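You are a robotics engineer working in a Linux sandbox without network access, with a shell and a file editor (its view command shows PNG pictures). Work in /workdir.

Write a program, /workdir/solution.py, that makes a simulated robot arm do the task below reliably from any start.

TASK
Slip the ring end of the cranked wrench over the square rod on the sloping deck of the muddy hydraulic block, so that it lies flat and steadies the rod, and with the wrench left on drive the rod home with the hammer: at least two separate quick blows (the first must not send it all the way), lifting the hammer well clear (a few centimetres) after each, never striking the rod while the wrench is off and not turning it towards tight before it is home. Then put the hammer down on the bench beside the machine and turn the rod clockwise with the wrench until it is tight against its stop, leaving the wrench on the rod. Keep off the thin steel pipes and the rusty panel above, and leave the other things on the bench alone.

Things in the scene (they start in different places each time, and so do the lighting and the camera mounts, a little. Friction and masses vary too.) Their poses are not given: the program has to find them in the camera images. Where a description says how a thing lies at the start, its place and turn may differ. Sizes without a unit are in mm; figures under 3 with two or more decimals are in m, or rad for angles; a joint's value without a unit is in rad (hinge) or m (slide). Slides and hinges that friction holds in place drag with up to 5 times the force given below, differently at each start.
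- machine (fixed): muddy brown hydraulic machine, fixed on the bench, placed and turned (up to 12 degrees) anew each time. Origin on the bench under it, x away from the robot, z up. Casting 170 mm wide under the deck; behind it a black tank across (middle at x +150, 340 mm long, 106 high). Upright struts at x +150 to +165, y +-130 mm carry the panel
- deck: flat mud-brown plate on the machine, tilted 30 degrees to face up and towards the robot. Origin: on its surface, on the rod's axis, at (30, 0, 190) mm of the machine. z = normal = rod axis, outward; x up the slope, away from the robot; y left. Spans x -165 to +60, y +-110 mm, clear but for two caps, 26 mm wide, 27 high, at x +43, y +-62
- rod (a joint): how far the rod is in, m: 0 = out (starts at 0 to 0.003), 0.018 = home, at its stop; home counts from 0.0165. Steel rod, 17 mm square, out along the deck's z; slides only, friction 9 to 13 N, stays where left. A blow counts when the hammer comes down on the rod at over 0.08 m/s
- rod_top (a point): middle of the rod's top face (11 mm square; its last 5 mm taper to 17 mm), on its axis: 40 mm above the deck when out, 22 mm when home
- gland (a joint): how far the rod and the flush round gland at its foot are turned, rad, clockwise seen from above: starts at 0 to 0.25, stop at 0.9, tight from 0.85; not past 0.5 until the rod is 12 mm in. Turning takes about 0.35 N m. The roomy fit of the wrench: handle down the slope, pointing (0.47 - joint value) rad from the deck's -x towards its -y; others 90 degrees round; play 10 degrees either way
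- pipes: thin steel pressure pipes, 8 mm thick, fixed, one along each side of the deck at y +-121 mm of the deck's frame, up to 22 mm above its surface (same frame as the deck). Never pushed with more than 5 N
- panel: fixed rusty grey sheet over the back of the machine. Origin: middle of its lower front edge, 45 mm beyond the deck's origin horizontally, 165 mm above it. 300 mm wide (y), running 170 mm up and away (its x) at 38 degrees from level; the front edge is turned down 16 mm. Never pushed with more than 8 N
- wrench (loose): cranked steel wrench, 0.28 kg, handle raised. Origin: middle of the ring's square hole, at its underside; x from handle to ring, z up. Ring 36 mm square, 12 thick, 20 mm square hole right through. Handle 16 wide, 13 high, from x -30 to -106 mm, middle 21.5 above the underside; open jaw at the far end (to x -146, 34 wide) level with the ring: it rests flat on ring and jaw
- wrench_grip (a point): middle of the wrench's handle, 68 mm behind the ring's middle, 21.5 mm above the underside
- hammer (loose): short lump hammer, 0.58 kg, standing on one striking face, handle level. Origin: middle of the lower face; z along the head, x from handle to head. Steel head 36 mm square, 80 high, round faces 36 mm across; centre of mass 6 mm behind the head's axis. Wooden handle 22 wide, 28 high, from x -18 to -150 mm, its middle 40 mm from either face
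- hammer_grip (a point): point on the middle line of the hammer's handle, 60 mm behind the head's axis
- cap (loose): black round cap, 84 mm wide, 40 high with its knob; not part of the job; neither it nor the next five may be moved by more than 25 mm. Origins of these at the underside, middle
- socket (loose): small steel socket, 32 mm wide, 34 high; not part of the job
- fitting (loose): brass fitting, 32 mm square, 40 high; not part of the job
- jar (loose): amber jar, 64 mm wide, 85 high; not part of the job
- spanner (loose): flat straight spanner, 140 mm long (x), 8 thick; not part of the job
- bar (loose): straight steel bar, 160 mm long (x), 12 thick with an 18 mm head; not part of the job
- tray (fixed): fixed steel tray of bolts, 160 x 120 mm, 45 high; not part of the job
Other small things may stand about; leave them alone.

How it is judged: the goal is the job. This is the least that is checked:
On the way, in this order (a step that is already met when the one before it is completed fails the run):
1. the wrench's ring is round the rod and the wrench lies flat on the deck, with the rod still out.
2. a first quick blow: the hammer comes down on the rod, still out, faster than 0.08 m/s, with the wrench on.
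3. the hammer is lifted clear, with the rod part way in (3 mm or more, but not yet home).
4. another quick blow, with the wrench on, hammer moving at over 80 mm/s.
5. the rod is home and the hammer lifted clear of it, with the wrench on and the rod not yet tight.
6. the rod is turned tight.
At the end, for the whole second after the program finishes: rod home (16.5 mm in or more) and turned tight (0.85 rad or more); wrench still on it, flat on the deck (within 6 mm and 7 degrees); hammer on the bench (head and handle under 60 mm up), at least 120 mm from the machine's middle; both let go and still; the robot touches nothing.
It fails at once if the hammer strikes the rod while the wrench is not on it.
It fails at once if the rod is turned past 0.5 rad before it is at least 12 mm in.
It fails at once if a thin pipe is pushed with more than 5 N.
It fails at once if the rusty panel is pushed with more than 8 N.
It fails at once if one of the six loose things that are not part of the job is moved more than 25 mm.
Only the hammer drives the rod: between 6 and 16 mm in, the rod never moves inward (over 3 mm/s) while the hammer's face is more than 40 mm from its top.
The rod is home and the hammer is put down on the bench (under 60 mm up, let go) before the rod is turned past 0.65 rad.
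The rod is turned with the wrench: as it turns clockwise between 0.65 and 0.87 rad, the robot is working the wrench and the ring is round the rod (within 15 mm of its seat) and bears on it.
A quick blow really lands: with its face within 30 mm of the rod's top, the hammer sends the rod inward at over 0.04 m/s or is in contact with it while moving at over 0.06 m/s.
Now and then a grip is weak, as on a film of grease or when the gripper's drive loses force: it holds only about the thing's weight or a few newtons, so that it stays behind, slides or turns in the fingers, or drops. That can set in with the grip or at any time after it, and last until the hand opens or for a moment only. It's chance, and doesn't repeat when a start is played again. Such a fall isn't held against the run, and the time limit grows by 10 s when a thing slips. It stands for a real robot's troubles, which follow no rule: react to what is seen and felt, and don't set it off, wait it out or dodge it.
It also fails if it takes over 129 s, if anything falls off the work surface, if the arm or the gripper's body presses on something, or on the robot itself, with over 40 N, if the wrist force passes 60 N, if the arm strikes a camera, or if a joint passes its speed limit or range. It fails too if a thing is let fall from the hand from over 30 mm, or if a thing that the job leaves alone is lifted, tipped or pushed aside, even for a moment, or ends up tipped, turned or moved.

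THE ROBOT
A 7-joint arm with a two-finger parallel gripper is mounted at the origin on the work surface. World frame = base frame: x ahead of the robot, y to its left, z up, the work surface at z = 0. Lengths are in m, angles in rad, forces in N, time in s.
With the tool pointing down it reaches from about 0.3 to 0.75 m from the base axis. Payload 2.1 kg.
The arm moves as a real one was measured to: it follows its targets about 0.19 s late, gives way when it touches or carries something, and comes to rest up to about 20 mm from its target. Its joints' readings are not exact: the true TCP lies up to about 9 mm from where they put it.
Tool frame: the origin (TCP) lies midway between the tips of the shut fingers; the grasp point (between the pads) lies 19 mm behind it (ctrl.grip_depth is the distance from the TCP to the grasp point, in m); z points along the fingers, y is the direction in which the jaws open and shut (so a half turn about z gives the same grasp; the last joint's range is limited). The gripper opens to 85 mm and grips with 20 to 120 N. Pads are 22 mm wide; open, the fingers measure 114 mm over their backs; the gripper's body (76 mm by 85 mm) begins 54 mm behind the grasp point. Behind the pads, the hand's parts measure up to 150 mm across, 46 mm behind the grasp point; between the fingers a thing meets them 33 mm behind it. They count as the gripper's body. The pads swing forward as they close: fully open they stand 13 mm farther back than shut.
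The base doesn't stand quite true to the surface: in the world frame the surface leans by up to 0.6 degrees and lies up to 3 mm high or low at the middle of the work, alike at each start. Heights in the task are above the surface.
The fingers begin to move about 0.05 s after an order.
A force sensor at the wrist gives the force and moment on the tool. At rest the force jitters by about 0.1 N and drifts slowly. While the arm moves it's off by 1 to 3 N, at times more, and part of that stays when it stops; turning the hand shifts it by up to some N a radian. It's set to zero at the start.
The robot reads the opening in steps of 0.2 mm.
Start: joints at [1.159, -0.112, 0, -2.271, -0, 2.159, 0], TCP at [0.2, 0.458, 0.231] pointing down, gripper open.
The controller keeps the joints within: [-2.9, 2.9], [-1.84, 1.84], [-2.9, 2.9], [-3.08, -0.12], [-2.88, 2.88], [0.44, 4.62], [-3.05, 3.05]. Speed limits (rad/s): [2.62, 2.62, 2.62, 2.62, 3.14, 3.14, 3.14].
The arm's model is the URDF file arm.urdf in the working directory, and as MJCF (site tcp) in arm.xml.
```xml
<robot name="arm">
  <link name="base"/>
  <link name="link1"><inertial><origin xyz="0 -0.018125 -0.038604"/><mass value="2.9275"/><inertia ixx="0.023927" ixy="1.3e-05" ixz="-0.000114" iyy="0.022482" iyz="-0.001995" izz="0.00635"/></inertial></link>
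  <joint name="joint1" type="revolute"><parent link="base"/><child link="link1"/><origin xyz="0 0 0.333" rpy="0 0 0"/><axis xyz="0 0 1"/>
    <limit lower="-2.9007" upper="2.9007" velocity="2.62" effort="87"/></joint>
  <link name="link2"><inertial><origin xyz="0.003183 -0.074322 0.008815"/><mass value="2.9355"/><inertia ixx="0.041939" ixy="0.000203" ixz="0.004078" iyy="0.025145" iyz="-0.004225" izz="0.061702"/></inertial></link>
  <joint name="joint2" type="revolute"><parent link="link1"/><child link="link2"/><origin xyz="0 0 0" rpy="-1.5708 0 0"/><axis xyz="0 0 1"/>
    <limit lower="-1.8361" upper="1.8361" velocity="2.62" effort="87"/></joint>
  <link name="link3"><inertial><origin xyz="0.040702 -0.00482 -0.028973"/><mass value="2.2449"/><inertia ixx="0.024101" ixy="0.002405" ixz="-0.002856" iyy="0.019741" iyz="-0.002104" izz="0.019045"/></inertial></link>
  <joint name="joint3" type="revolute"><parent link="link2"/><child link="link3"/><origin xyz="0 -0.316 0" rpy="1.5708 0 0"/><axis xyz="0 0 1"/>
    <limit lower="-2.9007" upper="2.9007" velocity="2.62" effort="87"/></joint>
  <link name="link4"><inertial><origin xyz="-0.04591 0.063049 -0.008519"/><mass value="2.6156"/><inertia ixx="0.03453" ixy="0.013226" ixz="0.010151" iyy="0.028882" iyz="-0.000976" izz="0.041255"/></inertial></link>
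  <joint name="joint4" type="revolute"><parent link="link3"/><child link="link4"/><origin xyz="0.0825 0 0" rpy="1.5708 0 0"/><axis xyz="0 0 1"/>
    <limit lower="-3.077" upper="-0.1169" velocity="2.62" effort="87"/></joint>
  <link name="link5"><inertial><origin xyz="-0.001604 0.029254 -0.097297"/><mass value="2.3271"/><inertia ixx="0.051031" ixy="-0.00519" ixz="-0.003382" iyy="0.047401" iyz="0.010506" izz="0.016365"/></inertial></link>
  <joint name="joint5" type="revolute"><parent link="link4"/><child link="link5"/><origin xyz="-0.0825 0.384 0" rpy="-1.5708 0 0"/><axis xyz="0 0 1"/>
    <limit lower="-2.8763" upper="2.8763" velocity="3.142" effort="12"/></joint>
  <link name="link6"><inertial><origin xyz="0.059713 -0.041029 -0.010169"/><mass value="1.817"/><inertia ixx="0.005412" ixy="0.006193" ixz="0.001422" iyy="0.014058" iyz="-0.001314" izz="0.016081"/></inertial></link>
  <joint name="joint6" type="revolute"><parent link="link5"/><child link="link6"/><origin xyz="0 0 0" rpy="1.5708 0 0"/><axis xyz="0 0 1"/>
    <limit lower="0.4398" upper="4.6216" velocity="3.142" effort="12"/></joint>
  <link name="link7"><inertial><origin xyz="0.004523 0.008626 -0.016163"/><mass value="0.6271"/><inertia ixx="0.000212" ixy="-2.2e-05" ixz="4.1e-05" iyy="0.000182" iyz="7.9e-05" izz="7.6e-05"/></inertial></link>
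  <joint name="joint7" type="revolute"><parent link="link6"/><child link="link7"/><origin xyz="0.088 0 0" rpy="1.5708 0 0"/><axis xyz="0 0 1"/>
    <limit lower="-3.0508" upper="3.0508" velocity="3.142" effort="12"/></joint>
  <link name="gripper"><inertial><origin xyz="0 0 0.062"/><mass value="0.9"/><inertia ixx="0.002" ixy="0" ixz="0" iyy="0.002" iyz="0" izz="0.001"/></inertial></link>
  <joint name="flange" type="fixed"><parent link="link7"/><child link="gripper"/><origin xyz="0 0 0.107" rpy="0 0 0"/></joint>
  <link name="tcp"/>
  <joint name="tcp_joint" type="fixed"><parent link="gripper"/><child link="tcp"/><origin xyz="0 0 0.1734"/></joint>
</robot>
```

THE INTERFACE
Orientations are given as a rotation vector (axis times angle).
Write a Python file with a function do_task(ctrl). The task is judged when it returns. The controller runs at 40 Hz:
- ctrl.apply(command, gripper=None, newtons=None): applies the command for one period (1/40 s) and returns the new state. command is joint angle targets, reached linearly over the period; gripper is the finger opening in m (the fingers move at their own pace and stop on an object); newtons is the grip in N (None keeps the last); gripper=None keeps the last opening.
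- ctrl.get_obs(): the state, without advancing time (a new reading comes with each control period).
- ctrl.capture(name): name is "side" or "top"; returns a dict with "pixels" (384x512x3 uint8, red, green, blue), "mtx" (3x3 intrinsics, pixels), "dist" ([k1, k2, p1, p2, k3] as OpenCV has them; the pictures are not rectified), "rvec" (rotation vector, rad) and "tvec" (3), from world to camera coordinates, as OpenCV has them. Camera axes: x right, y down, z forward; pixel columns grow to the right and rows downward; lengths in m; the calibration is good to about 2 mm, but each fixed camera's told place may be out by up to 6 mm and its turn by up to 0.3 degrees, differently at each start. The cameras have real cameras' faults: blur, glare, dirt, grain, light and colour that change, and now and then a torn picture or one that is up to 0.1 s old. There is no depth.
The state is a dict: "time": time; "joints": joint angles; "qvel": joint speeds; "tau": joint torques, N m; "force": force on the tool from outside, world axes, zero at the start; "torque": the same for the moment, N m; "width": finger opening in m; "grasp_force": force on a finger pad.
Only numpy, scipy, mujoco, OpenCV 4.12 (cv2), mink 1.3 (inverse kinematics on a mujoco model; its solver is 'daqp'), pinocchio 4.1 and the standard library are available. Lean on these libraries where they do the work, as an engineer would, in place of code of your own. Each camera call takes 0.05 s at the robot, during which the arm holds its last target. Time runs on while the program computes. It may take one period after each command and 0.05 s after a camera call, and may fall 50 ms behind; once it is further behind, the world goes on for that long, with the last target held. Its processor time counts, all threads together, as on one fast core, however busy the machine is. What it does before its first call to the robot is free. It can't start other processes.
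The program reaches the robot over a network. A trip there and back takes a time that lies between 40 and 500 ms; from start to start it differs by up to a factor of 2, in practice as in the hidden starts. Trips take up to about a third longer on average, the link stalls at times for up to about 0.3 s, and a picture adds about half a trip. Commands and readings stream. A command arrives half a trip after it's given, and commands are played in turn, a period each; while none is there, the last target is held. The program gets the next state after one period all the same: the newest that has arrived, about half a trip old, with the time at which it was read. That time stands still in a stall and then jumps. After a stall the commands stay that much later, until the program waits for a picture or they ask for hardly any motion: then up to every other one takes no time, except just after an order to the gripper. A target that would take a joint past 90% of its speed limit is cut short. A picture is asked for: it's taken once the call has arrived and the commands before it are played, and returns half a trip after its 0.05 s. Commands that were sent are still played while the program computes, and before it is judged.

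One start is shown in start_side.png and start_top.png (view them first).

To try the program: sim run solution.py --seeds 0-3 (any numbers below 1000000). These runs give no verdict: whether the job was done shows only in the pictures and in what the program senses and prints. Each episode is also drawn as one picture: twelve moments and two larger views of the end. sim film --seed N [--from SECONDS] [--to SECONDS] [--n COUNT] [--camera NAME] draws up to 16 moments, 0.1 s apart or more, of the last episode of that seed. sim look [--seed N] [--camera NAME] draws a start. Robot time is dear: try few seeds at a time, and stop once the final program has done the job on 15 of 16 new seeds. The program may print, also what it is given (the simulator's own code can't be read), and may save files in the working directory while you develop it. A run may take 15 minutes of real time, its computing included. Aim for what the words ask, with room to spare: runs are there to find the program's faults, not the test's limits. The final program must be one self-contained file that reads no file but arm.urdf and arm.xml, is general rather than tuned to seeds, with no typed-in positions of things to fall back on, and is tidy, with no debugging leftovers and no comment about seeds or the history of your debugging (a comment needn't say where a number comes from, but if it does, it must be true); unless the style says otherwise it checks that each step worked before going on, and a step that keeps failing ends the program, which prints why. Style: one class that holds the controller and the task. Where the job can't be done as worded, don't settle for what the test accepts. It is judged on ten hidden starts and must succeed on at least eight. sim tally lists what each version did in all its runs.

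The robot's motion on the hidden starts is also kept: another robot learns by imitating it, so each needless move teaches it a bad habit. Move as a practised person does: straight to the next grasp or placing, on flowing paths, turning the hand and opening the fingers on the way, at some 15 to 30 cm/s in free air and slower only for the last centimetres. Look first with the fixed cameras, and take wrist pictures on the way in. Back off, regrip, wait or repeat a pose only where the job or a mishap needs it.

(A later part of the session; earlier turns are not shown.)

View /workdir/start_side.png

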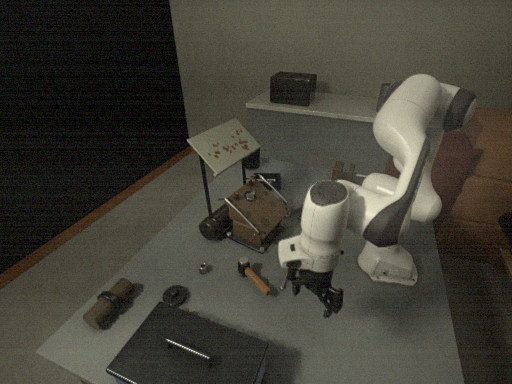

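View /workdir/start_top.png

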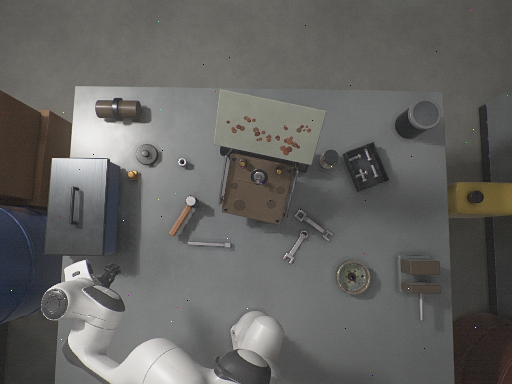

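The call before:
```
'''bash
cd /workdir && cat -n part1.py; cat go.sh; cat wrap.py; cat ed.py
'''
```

```text
     1	"""Put the wrench on the rod, hammer the rod home, and turn it tight.
     2	
     3	Things are found by drawing their known shapes into the camera pictures and
     4	comparing.  The soft arm is steered through an inverse model of its springs and
     5	friction, so that it follows closely and still gives way on contact.
     6	"""
     7	from collections import Counter, deque
     8	from types import SimpleNamespace
     9	
    10	import cv2
    11	import mink
    12	import mujoco
    13	import numpy as np
    14	from scipy.interpolate import CubicSpline
    15	from scipy.spatial.transform import Rotation
    16	
    17	cv2.setNumThreads(1)
    18	MM = 1e-3
    19	DT = 1 / 40
    20	
    21	
    22	# ---------------------------------------------------------------- geometry
    23	
    24	def frame(position=(0, 0, 0), **turns):
    25	    """4x4 pose from a position and turns about its own axes, in the order given."""
    26	    pose = np.eye(4)
    27	    pose[:3, 3] = position
    28	    for axis, angle in turns.items():
    29	        turn = cv2.Rodrigues(np.eye(3)["xyz".index(axis)] * angle)[0]
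    30	        pose[:3, :3] = pose[:3, :3] @ turn
    31	    return pose
    32	
    33	
    34	def carry(pose, points):
    35	    return np.asarray(points) @ pose[:3, :3].T + pose[:3, 3]
    36	
    37	
    38	def between(base, pose):
    39	    """The pose as seen from the base frame."""
    40	    return np.linalg.solve(base, pose)
    41	
    42	
    43	def heading(pose):
    44	    return np.arctan2(pose[1, 0], pose[0, 0])
    45	
    46	
    47	def wrap(angle):
    48	    return (angle + np.pi) % (2 * np.pi) - np.pi
    49	
    50	
    51	# ------------------------------------------------- shapes (sizes in mm)
    52	
    53	def prism(paint, outline, low, high):
    54	    """Faces (corners, paint) of an upright prism; heights may differ per corner."""
    55	    count = len(outline)
    56	    bottom, top = (np.c_[outline, np.broadcast_to(z, count)] * MM for z in (low, high))
    57	    if np.array_equal(bottom, top):
    58	        return [(top, paint)]
    59	    sides = [np.array([bottom[i - 1], bottom[i], top[i], top[i - 1]]) for i in range(count)]
    60	    return [(corners, paint) for corners in [bottom[::-1], *sides, top]]
    61	
    62	
    63	def box(paint, x0, x1, y0, y1, low, high):
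    64	    return prism(paint, [(x0, y0), (x1, y0), (x1, y1), (x0, y1)], low, high)
    65	
    66	
    67	def disc(paint, x, y, radius, low, high, corners=12):
    68	    turn = (np.arange(corners) + 0.25) * 2 * np.pi / corners
    69	    return prism(paint, np.c_[x + radius * np.cos(turn), y + radius * np.sin(turn)], low, high)
    70	
    71	
    72	def shape(faces, up=(0, 0, 1)):
    73	    """Faces in drawing order; those of one paint that face alike share a patch."""
    74	    faces = sorted(faces, key=lambda face: round(face[0].mean(0) @ up, 6))
    75	    normals = np.array([np.cross(c[1] - c[0], c[2] - c[1]) for c, _ in faces])
    76	    keys = [(paint, np.argmax(np.r_[n, -n])) for (_, paint), n in zip(faces, normals)]
    77	    patches = sorted(set(keys))
    78	    return SimpleNamespace(
    79	        points=np.vstack([corners for corners, _ in faces]),
    80	        starts=np.cumsum([0] + [len(corners) for corners, _ in faces]),
    81	        normals=normals, patches=patches, labels=[patches.index(k) + 1 for k in keys])
    82	
    83	
    84	RING_FACES = (box("steel", -18, -10, -10, 10, 0, 12) + box("steel", 10, 18, -10, 10, 0, 12)
    85	              + box("steel", -18, 18, -18, -10, 0, 12) + box("steel", -18, 18, 10, 18, 0, 12)
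    86	              + box("neck", -30, -18, -8, 8, [15, 0, 0, 15], [28, 12, 12, 28]))
    87	WRENCH_FACES = (RING_FACES + box("shank", -106, -30, -8, 8, 15, 28)
    88	                + box("heel", -119, -106, -8, 8, [0, 15, 15, 0], [12, 28, 28, 12])
    89	                + box("steel", -128, -119, -9, 9, 0, 12)
    90	                + box("steel", -146, -117, -17, -9, 0, 12) + box("steel", -146, -117, 9, 17, 0, 12))
    91	HAMMER_FACES = (disc("face", 0, 0, 18, 0, 12) + disc("face", 0, 0, 18, 68, 80)
    92	                + box("head", -18, 18, -18, 18, 12, 53) + box("head", -18, 18, -18, 18, 53, 68)
    93	                + box("wood", -150, -18, -11, 11, 26, 54) + box("wood", 18, 20, -7, 7, 30, 50))
    94	DECK_FACES = (box("deck", -165, 60, -110, 110, 0, 0) + disc("seal", 0, 0, 30, 0, 0, 24)
    95	              + box("deck", -27, -21, -72, 72, 0, 0) + disc("gland", 0, 0, 20, 0, 0, 24)
    96	              + disc("mud", -120, 50, 22, 0, 0) + disc("mud", -50, 80, 13, 0, 0)
    97	              + disc("mud", -90, -60, 18, 0, 0) + disc("mud", -30, -80, 16, 0, 0)
    98	              + [face for x in (-150, 45) for y in (-95, 95) for face in disc("bolt", x, y, 7, 1, 1)]
    99	              + [face for y in (-62, 62)
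   100	                 for face in disc("cap", 43, y, 13, 0, 18) + disc("brass", 43, y, 9, 18, 27)])
   101	JAR = shape(disc("amber", 0, 0, 32, 0, 14) + disc("label", 0, 0, 32, 14, 48)
   102	            + disc("amber", 0, 0, 32, 48, 70) + disc("lid", 0, 0, 28, 70, 85))
   103	WRENCH = shape(WRENCH_FACES)
   104	HAMMER = shape(HAMMER_FACES)
   105	DECK = shape(DECK_FACES + disc("rod", 0, 0, 9.5, 0, 38))
   106	
   107	
   108	# ------------------------------------------------------------------ vision
   109	
   110	def make_view(shots, shift=np.zeros(3), empty=None):
   111	    """The mean of some pictures, with the camera's told place moved by shift."""
   112	    rgb = np.mean([shot["pixels"] for shot in shots], axis=0, dtype=np.float32)
   113	    around = np.uint8([[1, 1, 1], [1, 0, 1], [1, 1, 1]])
   114	    rgb = np.clip(rgb, cv2.erode(rgb, around) - 8, cv2.dilate(rgb, around) + 8)  # dead pixels
   115	    log = np.log(rgb + 20)
   116	    shot = shots[0]
   117	    rotation = cv2.Rodrigues(shot["rvec"])[0]
   118	    tvec = shot["tvec"] - rotation @ shift
   119	    return SimpleNamespace(
   120	        rgb=rgb, light=log @ np.float32([0.3, 0.5, 0.2]), warmth=log @ np.float32([1, -0.6, -0.4]),
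   121	        mtx=shot["mtx"], dist=shot["dist"], rvec=shot["rvec"], tvec=tvec,
   122	        rotation=rotation, eye=-rotation.T @ tvec, empty=empty)
   123	
   124	
   125	def project(view, points):
   126	    points = np.reshape(points, (-1, 3)).astype(float)
   127	    return cv2.projectPoints(points, view.rvec, view.tvec, view.mtx, view.dist)[0][:, 0]
   128	
   129	
   130	def unproject(view, pixel, height):
   131	    """The point at this height that the pixel looks at."""
   132	    flat = cv2.undistortPoints(np.float64([[pixel]]), view.mtx, view.dist)[0, 0]
   133	    ray = view.rotation.T @ np.r_[flat, 1]
   134	    return view.eye + ray * (height - view.eye[2]) / ray[2]
   135	
   136	
   137	def across(view, point):
   138	    """Two unit vectors (rows) square to the line of sight to the point."""
   139	    return np.linalg.svd([point - view.eye])[2][1:]
   140	
   141	
   142	def window(view, points, margin):
   143	    """Corner and size of the part of the picture round these points."""
   144	    pixels = project(view, points)
   145	    limit = np.array(view.light.shape[::-1])
   146	    corner = np.clip(np.floor(pixels.min(0)) - margin, 0, limit - 2).astype(int)
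   147	    return corner, np.clip(np.ceil(pixels.max(0)) + margin + 1, corner + 2, limit).astype(int) - corner
   148	
   149	
   150	def crop(image, corner, size):
   151	    return image[corner[1]:corner[1] + size[1], corner[0]:corner[0] + size[0]]
   152	
   153	
   154	def sample(view, image, points):
   155	    return cv2.remap(image, np.float32([project(view, points)]), None, cv2.INTER_LINEAR)[0]
   156	
   157	
   158	def draw(view, model, pose, corner, size, fine=4):
   159	    """The share of each pixel in a window that each patch of the model covers."""
   160	    points = carry(pose, model.points)
   161	    pixels = np.int32(((project(view, points) - corner + 0.5) * fine - 0.5) * 16 + 0.5)
   162	    sight = view.eye - points[model.starts[:-1]]
   163	    labels = np.zeros((size[1] * fine, size[0] * fine), np.uint8)
   164	    for i in np.flatnonzero(np.sum(model.normals @ pose[:3, :3].T * sight, axis=1) > 0):
   165	        cv2.fillConvexPoly(labels, pixels[model.starts[i]:model.starts[i + 1]], model.labels[i], shift=4)
   166	    layers = [cv2.resize(cv2.compare(labels, i + 1, cv2.CMP_EQ), tuple(size), interpolation=cv2.INTER_AREA)
   167	              for i in range(len(model.patches))]
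   168	    return np.dstack(layers).astype(np.float32) / 255
   169	
   170	
   171	def band(image, low, high):
   172	    return cv2.GaussianBlur(image, (0, 0), low) - cv2.GaussianBlur(image, (0, 0), high)
   173	
   174	
   175	def steel_cue(image):
   176	    """Fine detail at even contrast, so that steel shows in shade as in glare."""
   177	    detail = band(image, 0.5, 1.6)
   178	    return detail / np.sqrt(cv2.GaussianBlur(detail ** 2, (0, 0), 3) + 0.03 ** 2)
   179	
   180	
   181	def colour_cue(image):
   182	    return cv2.GaussianBlur(image, (0, 0), 0.8)
   183	
   184	
   185	def search(view, image, cue, model, tone, poses, reach):
   186	    """Slide the model's picture up to reach pixels from each pose: (score, pose), best first."""
   187	    image = cue(image)
   188	    tones = np.float32([tone(*patch) for patch in model.patches])
   189	    found = []
   190	    for pose in poses:
   191	        points = carry(pose, model.points)
   192	        corner, size = window(view, points, 4)
   193	        start, extent = window(view, points, 4 + reach)
   194	        template = cue(draw(view, model, pose, corner, size, fine=3) @ tones)
   195	        scores = cv2.matchTemplate(crop(image, start, extent), template, cv2.TM_CCOEFF)
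   196	        _, score, _, peak = cv2.minMaxLoc(scores / (template.var() * template.size + 1e-9))
   197	        middle = points.mean(0)
   198	        seen = unproject(view, project(view, middle)[0] + start + peak - corner, middle[2])
   199	        found.append((score, frame(seen - middle) @ pose))
   200	    return sorted(found, key=lambda match: -match[0])
   201	
   202	
   203	def cover(view, solids, grow=0):
   204	    """Mask of the pixels within the outlines of these point sets."""
   205	    mask = np.zeros(view.light.shape, np.uint8)
   206	    for points in solids:
   207	        cv2.fillConvexPoly(mask, cv2.convexHull(np.int32(project(view, points) + 0.5)), 1)
   208	    return cv2.dilate(mask, None, iterations=grow) > 0
   209	
   210	
   211	def channels(view, area):
   212	    return np.dstack([crop(view.light, *area), 2.5 * crop(view.warmth, *area)])
   213	
   214	
   215	def backdrop(view, area):
   216	    """What the camera saw in this area before the thing came, in today's light."""
   217	    before = channels(view.empty, area)
   218	    return before + np.median(channels(view, area) - before, axis=(0, 1))
   219	
   220	
   221	def fit(views, model, place, count, region=None, margin=3, hidden=(), brought=False):
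   222	    """Refine the count numbers of place(), which are about mm, from zero.
   223	
   224	    Each patch takes whatever colour suits it best.  Returns the numbers and the
   225	    share of the pictures' detail round the region that the model explains.
   226	    """
   227	    x = np.zeros(count)
   228	    outline = carry(place(x), model.points if region is None else region)
   229	    parts = []
   230	    for view in views:
   231	        area = window(view, outline, 7)
   232	        mask = crop(cover(view, [outline], margin) & ~cover(view, hidden), *area)
   233	        seen = band(channels(view, area), 0.6, 3)[mask].astype(float)
   234	        parts.append((view, area, mask, seen, backdrop(view, area) if brought else None))
   235	
   236	    def misfit(x):
   237	        errors = []
   238	        for view, area, mask, seen, behind in parts:
   239	            shares = draw(view, model, place(x), *area)
   240	            layers, rest = band(shares, 0.75, 3)[mask].astype(float), seen
   241	            if behind is not None:
   242	                gaps = 1 - cv2.GaussianBlur(shares.sum(2), (0, 0), 0.5)
   243	                rest = seen - band((behind - behind.mean((0, 1))) * gaps[..., None], 0.6, 3)[mask]
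   244	            gram = layers.T @ layers + 0.02 * np.eye(layers.shape[1])
   245	            errors.append((layers @ np.linalg.solve(gram, layers.T @ rest) - rest) / (np.linalg.norm(seen) + 1e-9))
   246	        return np.vstack(errors).ravel()
   247	
   248	    error = misfit(x)
   249	    for turn in range(8):
   250	        probe = 0.9 * (-1) ** turn
   251	        slopes = np.array([(misfit(x + probe * axis) - error) / probe for axis in np.eye(count)])
   252	        step = np.clip(-np.linalg.lstsq(slopes.T, error, rcond=None)[0], -2, 2)
   253	        trials = [(x, error)] + [(x + gain * step, misfit(x + gain * step)) for gain in (1, 2.5)]
   254	        best, error = min(trials, key=lambda trial: trial[1] @ trial[1])
   255	        x, moved = best, np.abs(best - x).max()
   256	        if turn and moved < 0.15:
   257	            break
   258	    return x, (sum(part[2].any() for part in parts) - error @ error) / len(parts)
   259	
   260	
   261	def fit_level(view, model, pose, **options):
   262	    """Refine a pose's level position and its turn about the vertical: (quality, pose)."""
   263	    middle = carry(pose, model.points).mean(0)
   264	
   265	    def place(x):
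   266	        return frame(middle + (x[0] * MM, x[1] * MM, 0), z=x[2] / 70) @ frame(-middle) @ pose
   267	
   268	    x, quality = fit([view], model, place, 3, **options)
   269	    return quality, place(x)
   270	
   271	
   272	def sight(view, model, pose, **options):
   273	    """What one camera says of the model's shift from the pose: two axes, the shift along them, quality."""
   274	    axes = across(view, pose[:3, 3])
   275	    x, quality = fit([view], model, lambda x: frame(x @ axes * MM) @ pose, 2, **options)
   276	    return axes, x * MM, quality
   277	
   278	
   279	def warm_share(view):
   280	    """0 on the grey bench, up to 1 on brown and orange things."""
   281	    warmth = cv2.GaussianBlur(view.warmth, (0, 0), 0.7)
   282	    grey = np.median(crop(warmth, *window(view, REACH, 0)))
   283	    return np.clip((warmth - grey) / 0.15, -0.2, 1)
   284	
   285	
   286	WRIST_SLOT = np.array([40.6, 40.6, -213]) * MM
   287	REACH = np.array([(x, y, 0) for x in (0.25, 0.75) for y in (-0.5, 0.5)])
   288	DECK_INSIDE = np.array([(x, y, 0) for x in (-158, 54) for y in (-102, 102)]) * MM
   289	
   290	
   291	def bench_poses(turns, lie):
   292	    """Poses of every turn in the middle of the left and right halves of the arm's reach."""
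   293	    return [frame(REACH.mean(0) + (0, y / 2, 0), z=turn) @ frame((0.065, 0, 0)) @ lie
   294	            for y in REACH[:2, 1] for turn in np.arange(turns) * 2 * np.pi / turns]
   295	
   296	
   297	def rolled(faces, roll):
   298	    """The model of a tool rolled about its handle, and its pose when it lies so on the bench."""
   299	    model = shape(faces, up=frame(x=roll)[2, :3])
   300	    points = carry(frame(x=roll), model.points)
   301	    return model, frame((0, -points[:, 1].mean(), -points[:, 2].min()), x=roll)
   302	
   303	
   304	def find_deck(top, side):
   305	    """The deck's pose, and the shift of each camera that makes it see the deck there."""
   306	    def tone(paint, _):
   307	        return paint in ("deck", "mud", "cap", "brass")
   308	
   309	    poses = [frame(REACH.mean(0) + (0, 0, 0.19), z=turn, y=-np.pi / 6)
   310	             for turn in np.radians(np.arange(-12, 13, 4))]
   311	    pose = search(top, warm_share(top), colour_cue, DECK, tone, poses, 80)[0][1]
   312	    quality, pose = fit_level(top, DECK, pose, region=DECK_INSIDE, margin=0)
   313	    marks = {"seal": -0.4, "bolt": -0.4, "gland": 0.3, "brass": 0.3, "mud": -0.1}
   314	    rough = search(side, side.light, steel_cue, DECK, lambda paint, _: marks.get(paint, 0), [pose], 7)[0][1]
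   315	    side_axes, shift, side_quality = sight(side, DECK, rough, region=DECK_INSIDE * (1, 0.8, 1), margin=0)
   316	    sights = {"top": (across(top, pose[:3, 3]), pose[:3, 3].copy()),
   317	              "side": (side_axes, rough[:3, 3] + shift @ side_axes)}
   318	    rows = np.vstack([axes for axes, _ in sights.values()] + [[0, 0, 3]])
   319	    values = np.hstack([axes @ point for axes, point in sights.values()] + [3 * pose[2, 3]])
   320	    pose[:3, 3] = np.linalg.lstsq(rows, values, rcond=None)[0]
   321	    shifts = {name: axes.T @ axes @ (pose[:3, 3] - point) for name, (axes, point) in sights.items()}
   322	    return (pose, shifts) if min(quality, side_quality) > 0.3 else (None, None)
   323	
   324	
   325	def lattice(xs, ys, zs, step=1000):
   326	    """Points (m) filling a box given in mm; by default just its corners."""
   327	    axes = [np.linspace(a, b, int(np.ceil((b - a) / step)) + 1) for a, b in (xs, ys, zs)]
   328	    return np.stack(np.meshgrid(*axes), axis=-1).reshape(-1, 3) * MM
   329	
   330	
   331	def machine_boxes(deck):
   332	    """Boxes (pose, extents in mm) round the deck, pipes, panel and its lip, tank and casting."""
   333	    level = deck @ frame(y=np.pi / 6)
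   334	    edge = level @ frame((0.045, 0, 0.165))
   335	    return [(deck, ((-167, 62), (-112, 112), (-14, 0))),
   336	            (deck, ((-138, 60), (-125, -117), (10, 22))), (deck, ((-138, 60), (117, 125), (10, 22))),
   337	            (deck, ((-138, -120), (-127, 127), (-30, -5))),
   338	            (edge @ frame(y=-np.radians(38)), ((0, 170), (-150, 150), (-2, 2))),
   339	            (edge, ((-2, 2), (-150, 150), (-16, 0))),
   340	            (level, ((67, 173), (-170, 170), (-190, -84))),
   341	            (level, ((-110, 67), (-85, 85), (-190, -80)))]
   342	
   343	
   344	def machine_parts(deck):
   345	    return [carry(pose, lattice(*extents)) for pose, extents in machine_boxes(deck)]
   346	
   347	
   348	def find_hammer(top, deck, first_place=None):
   349	    """The hammer on the bench: its orange handle first, then which end has the head.
   350	
   351	    Given its first place it may have fallen since: it is sought further afield and on
   352	    its side too, and only where the picture has changed.
   353	    """
   354	    image = warm_share(top) * ~cover(top, machine_parts(deck))
   355	    if first_place is None:
   356	        rolls, reach = (0,), 66
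   357	        image *= cover(top, [REACH])
   358	    else:
   359	        rolls, reach = (0, np.pi / 2), 105
   360	        image *= (warm_share(top.empty) < 0.4) | cover(top, [carry(first_place, HAMMER.points)], 3)
   361	    cue = steel_cue(top.light)
   362	    both_ends = lattice((-186, 18), (-18, 18), (0, 80))
   363	    fits = []
   364	    for roll in rolls:
   365	        model, lie = rolled(HAMMER_FACES, roll)
   366	        score, pose = search(top, image, colour_cue, model, lambda paint, _: paint == "wood",
   367	                             bench_poses(48, lie), reach)[0]
   368	        turned = pose @ np.linalg.inv(lie) @ frame((-0.168, 0, 0), z=np.pi) @ lie
   369	        for end in (pose, turned) if score > 0.5 else ():
   370	            quality, end = fit_level(top, model, end, region=both_ends)
   371	            face, around = (sample(top, cue, carry(end, disc("", 0, 0, radius, 80, 80)[0][0])) for radius in (14, 22))
   372	            fits.append((quality + 0.06 * max(np.median(face - around), 0) * np.cos(roll), end))
   373	    print("H", [round(float(q), 2) for q, _ in fits])#DBG
   374	    quality, pose = max(fits, key=lambda match: match[0], default=(0, None))
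   375	    return pose if quality > 0.3 else None
   376	
   377	
   378	def find_wrench(top, deck, hammer, first_place=None):
   379	    """The wrench on the bench; the ring is the end that is closed.  first_place: as for the hammer."""
   380	    def without(view, solids):
   381	        return np.where(cover(view, solids), cv2.GaussianBlur(view.light, (0, 0), 4), view.light)
   382	
   383	    solids = machine_parts(deck) + [carry(hammer, HAMMER.points)]
   384	    image, rolls, reach = without(top, solids), (0,), 66
   385	    if first_place is not None:
   386	        rolls, reach = (0, np.pi / 2, -np.pi / 2), 105
   387	        image -= without(top.empty, solids + [carry(first_place, lattice((-158, 30), (-30, 30), (0, 28)))])
   388	    cue = steel_cue(top.light)
   389	    fits = []
   390	    for roll in rolls:
   391	        model, lie = rolled(WRENCH_FACES, roll)
   392	        upward = np.argmax(np.r_[lie[2, :3], -lie[2, :3]])
   393	
   394	        def tone(paint, facing):
   395	            return 0.4 if facing == upward and (paint in ("steel", "shank") or facing % 3 == 1) else -0.1
   396	
   397	        found = search(top, image, steel_cue, model, tone, bench_poses(72, lie), reach)
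   398	        for _ in range(3):
   399	            pose = tried = found[0][1]
   400	            for _ in ("one way round", "the other"):
   401	                quality, pose = fit_level(top, model, pose)
   402	                wall, hole = (sample(top, cue, carry(pose, lattice(xs, (-6, 6), (12, 12), 3))).mean()
   403	                              for xs in ((14, 14), (-6, 6)))
   404	                fits.append((quality + 0.03 * (wall - hole) * np.cos(roll) ** 2, pose))
   405	                pose = pose @ np.linalg.inv(lie) @ frame((-0.128, 0, 0), z=np.pi) @ lie
   406	            found = [match for match in found if np.linalg.norm((match[1] - tried)[:3] @ (-0.064, 0, 0, 1)) > 0.03]
   407	            if roll or not found or max(quality for quality, _ in fits) > 0.4:
   408	                break
   409	    print("W", [round(float(q), 2) for q, _ in fits])#DBG
   410	    quality, pose = max(fits, key=lambda match: match[0], default=(0, None))
   411	    return pose if quality > 0.3 else None
   412	
   413	
   414	def find_jar(top, deck, hammer):
   415	    """The jar, the one loose thing tall enough to meet the gripper's knuckles: a dark lid over amber."""
   416	    free = ~cover(top, machine_parts(deck) + [carry(hammer, HAMMER.points)])
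   417	    dark = np.clip(cv2.GaussianBlur(top.light, (0, 0), 12) - top.light, -0.1, 0.25)
   418	    image = np.dstack([warm_share(top), 3 * dark]) * free[..., None]
   419	    tones = {"amber": (1, 0), "label": (0.6, -0.2), "lid": (0, 0.7)}
   420	    poses = [frame(point) for point in lattice((380, 740), (-440, 440), (0, 0), 120)]
   421	    found = search(top, image, lambda picture: band(picture, 0.8, 5), JAR, lambda paint, _: tones[paint], poses, 17)
   422	    print("J %.2f %.2f" % (found[0][0], [s for s, p in found if np.linalg.norm((p - found[0][1])[:3, 3]) > .05][0]), found[0][1][:2, 3].round(2))#DBG
   423	    score, pose = found[0]
   424	    return pose if score > 0.5 else None
   425	
   426	
   427	def hand_parts(tool):
   428	    """Generous outlines of the fingers, the gripper's body and the wrist."""
   429	    return [carry(tool, lattice((-22, 22), (-28, 28), (-45, 2))),
   430	            carry(tool, lattice((-26, 26), (-62, 62), (-90, -45))),
   431	            carry(tool, lattice((-42, 42), (-45, 45), (-230, -80))),
   432	            carry(tool @ frame(z=np.pi / 4), lattice((0, 92), (-34, 34), (-230, -180)))]
   433	
   434	
   435	def evidence(view, model, pose, hidden, reach):
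   436	    """For each pixel shift of the model, how much of the change in the picture it explains."""
   437	    points = carry(pose, model.points)
   438	    area, around = window(view, points, 5), window(view, points, 5 + reach)
   439	    change = band(channels(view, around) - channels(view.empty, around), 0.7, 3)
   440	    power = np.sum(change ** 2, axis=2)
   441	    change /= np.sqrt(cv2.GaussianBlur(power, (0, 0), 3) + 4 * np.median(power) + 1e-6)[..., None]
   442	    layers = band(draw(view, model, pose, *area), 0.8, 3) * crop(~cover(view, hidden), *area)[..., None]
   443	    layers = [layer for layer in cv2.split(layers) if np.sum(layer ** 2) > 0.3]
   444	    if not layers:
   445	        return np.zeros((1, 1), np.float32), (0, 0)
   446	    flat = np.reshape(layers, (len(layers), -1))
   447	    basis = np.linalg.solve(np.linalg.cholesky(flat @ flat.T + 0.3 * np.eye(len(flat))), flat)
   448	    scores = sum(cv2.matchTemplate(channel, np.float32(row.reshape(layers[0].shape)), cv2.TM_CCORR) ** 2
   449	                 for row in basis for channel in cv2.split(change))
   450	    return scores, area[0] - around[0]
   451	
   452	
   453	def find_held(views, tool, held, thing, pitches):
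   454	    """Where a held thing is seen, allowing for a shift and for pitches about the jaws' axis."""
   455	    def place(shift, pitch):
   456	        return frame(shift) @ tool @ frame(thing.pivot, y=pitch) @ frame(-thing.pivot) @ held
   457	
   458	    shifts = lattice((-26, 26), (-26, 26), (-20, 20), 2)
   459	    moves = [project(view, tool[:3, 3] + shifts) - project(view, tool[:3, 3]) for view in views]
   460	    found = []
   461	    for pitch in pitches:
   462	        total = 0
   463	        for view, move in zip(views, moves):
   464	            scores, origin = evidence(view, thing.model, place((0, 0, 0), pitch), hand_parts(tool), 12)
   465	            total = total + cv2.remap(scores, np.float32([move + origin]), None, cv2.INTER_CUBIC)[0]
   466	        found.append((total.max(), shifts[total.argmax()], pitch))
   467	    score, shift, pitch = max(found, key=lambda match: match[0])
   468	    x, quality = fit(views, thing.model, lambda x: place(shift + x[:3] * MM, pitch + x[3:].sum() / 70),
   469	                     3 + (len(pitches) > 1), margin=2, hidden=hand_parts(tool), brought=True)
   470	    shift, pitch = shift + x[:3] * MM, pitch + x[3:].sum() / 70
   471	    return SimpleNamespace(shift=shift, pitch=pitch, pose=place(shift, pitch), quality=quality, score=score, x=x)
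   472	
   473	
   474	def find_wrench_on_rod(view, deck, hidden):
   475	    """The wrench's turn about the rod if it is seen lying there, else None."""
   476	    area = window(view, carry(deck, DECK_INSIDE), 4)
   477	    change = crop(band(view.warmth - view.empty.warmth, 0.8, 3), *area)
   478	    free = crop(~cover(view, hidden), *area)
   479	    found = []
   480	    for turn in np.arange(-0.8, 0.81, 0.05):
   481	        steel = band(draw(view, WRENCH, deck @ frame(z=turn), *area, fine=2).sum(2), 0.8, 3)
   482	        near = free & (np.abs(steel) > 0.02)
   483	        if near.sum() > 60:
   484	            found.append((-np.corrcoef(steel[near], change[near])[0, 1], turn))
   485	    score, turn = max(found, default=(0, 0))
   486	    print("onrod %.2f %.2f" % (score, turn))#DBG
   487	    return turn if score > 0.4 else None
   488	
   489	
   490	def find_arm_offset(top, tool):
   491	    """How far the top camera sees the dark slot on the wrist from where the joints put it."""
   492	    slot = carry(tool, WRIST_SLOT)
   493	    grey = cv2.GaussianBlur(top.light, (0, 0), 1)
   494	    rim = cv2.circle(np.zeros((13, 13), np.uint8), (6, 6), 6, 1)
   495	    corner, size = window(top, slot, 9)
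   496	    darkness = crop(cv2.erode(grey, rim) - grey, corner, size)
   497	    print('D %.2f' % darkness.max())#DBG
   498	    if darkness.max() < 0.08:
   499	        return np.zeros(3)
   500	    blob = cv2.moments(np.maximum(darkness - 0.4 * darkness.max(), 0))
   501	    return unproject(top, corner + np.array([blob["m10"], blob["m01"]]) / blob["m00"], slot[2]) - slot
cd /workdir; cat part1.py part2.py wrap.py > dev.py; sim run dev.py --seeds $1 > run.log; grep -v -e drawn -e KEY -e 'printed:' run.log | sed 's/peaks (forces.*limit)://'
python - <<'P'
import re,os
for b in re.split(r'(?m)^(?=seed \d+:)',open('run.log').read()):
    m=re.match(r'seed (\d+):.*?KEY (\S+)',b,re.S)
    if m and os.path.exists(f'data/k{m[2]}.pkl'): os.rename(f'data/k{m[2]}.pkl',f'data/r{m[1]}.pkl')
P


import pickle as _pk, traceback as _tb
_LOG={'steps':[],'shots':[],'notes':[]}
def NOTE(k,v): _LOG['notes'].append((k,len(_LOG['steps']),v))
import json as _js, os as _os
def _scen():
    if not _LOG['shots']: return None
    if 'scen' not in _LOG: _LOG['scen']=_js.load(open('inject.json')).get('%.6f'%_LOG['shots'][0][2]['tvec'][0]) if _os.path.exists('inject.json') else None
    return _LOG['scen']
def INJECT(job,k):
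    sc=_scen()
    if sc and sc[0]=='ring': job.held=job.held@frame((sc[1]*MM,sc[2]*MM,0)); _LOG['scen']=None; print('INJECT',sc)
class _Spy:
    def __init__(s,c): s.c=c; s.grip_depth=c.grip_depth; s.job=None
    def get_obs(s): return s.c.get_obs()
    def capture(s,n):
        r=s.c.capture(n); _LOG['shots'].append((n,len(_LOG['steps']),r)); return r
    def apply(s,q,g=None,n=None):
        sc=_scen()
        if sc and sc[0] in('drop','weak'):
            if s.job.thing and s.job.thing.name==sc[1] and (len(sc)<5 or s.job.home):
                s.k=getattr(s,'k',0)+1
                if s.k==int(sc[2]*40): print('INJECT',sc,s.job.obs['time'])
                if sc[2]*40<=s.k<(sc[2]+sc[3])*40:
                    if sc[0]=='drop': g=s.job.thing.width+.0015
                    else: n=20
            elif getattr(s,'k',0)>sc[2]*40: _LOG['scen']=None
        o=s.c.apply(q,g,n); _LOG['steps'].append(dict(o,cmd=q,qd=s.job.arm.q,aim=s.job.aim.copy(),held=s.job.held.copy(),tool=s.job.tool(),g=g,sl=s.job.sliding)); return o
def do_task(ctrl):
    s=_Spy(ctrl); s.job=RodJob(s)
    try: s.job.run()
    except Exception: _tb.print_exc(); print(_tb.format_exc())
    finally:
        k='%.6f'%_LOG['shots'][0][2]['tvec'][0]; print('KEY',k); _LOG['deck']=getattr(s.job,'deck',None); _LOG['shifts']=getattr(s.job,'shifts',None)
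        _pk.dump(_LOG,open('data/k%s.pkl'%k,'wb'))
def sub(f,a,b,new):
    s=open(f).read();i=s.index(a);j=s.index(b,i);open(f,'w').write(s[:i]+new+s[j:])
def rep(f,a,b):
    s=open(f).read();assert a in s,a;open(f,'w').write(s.replace(a,b))
```

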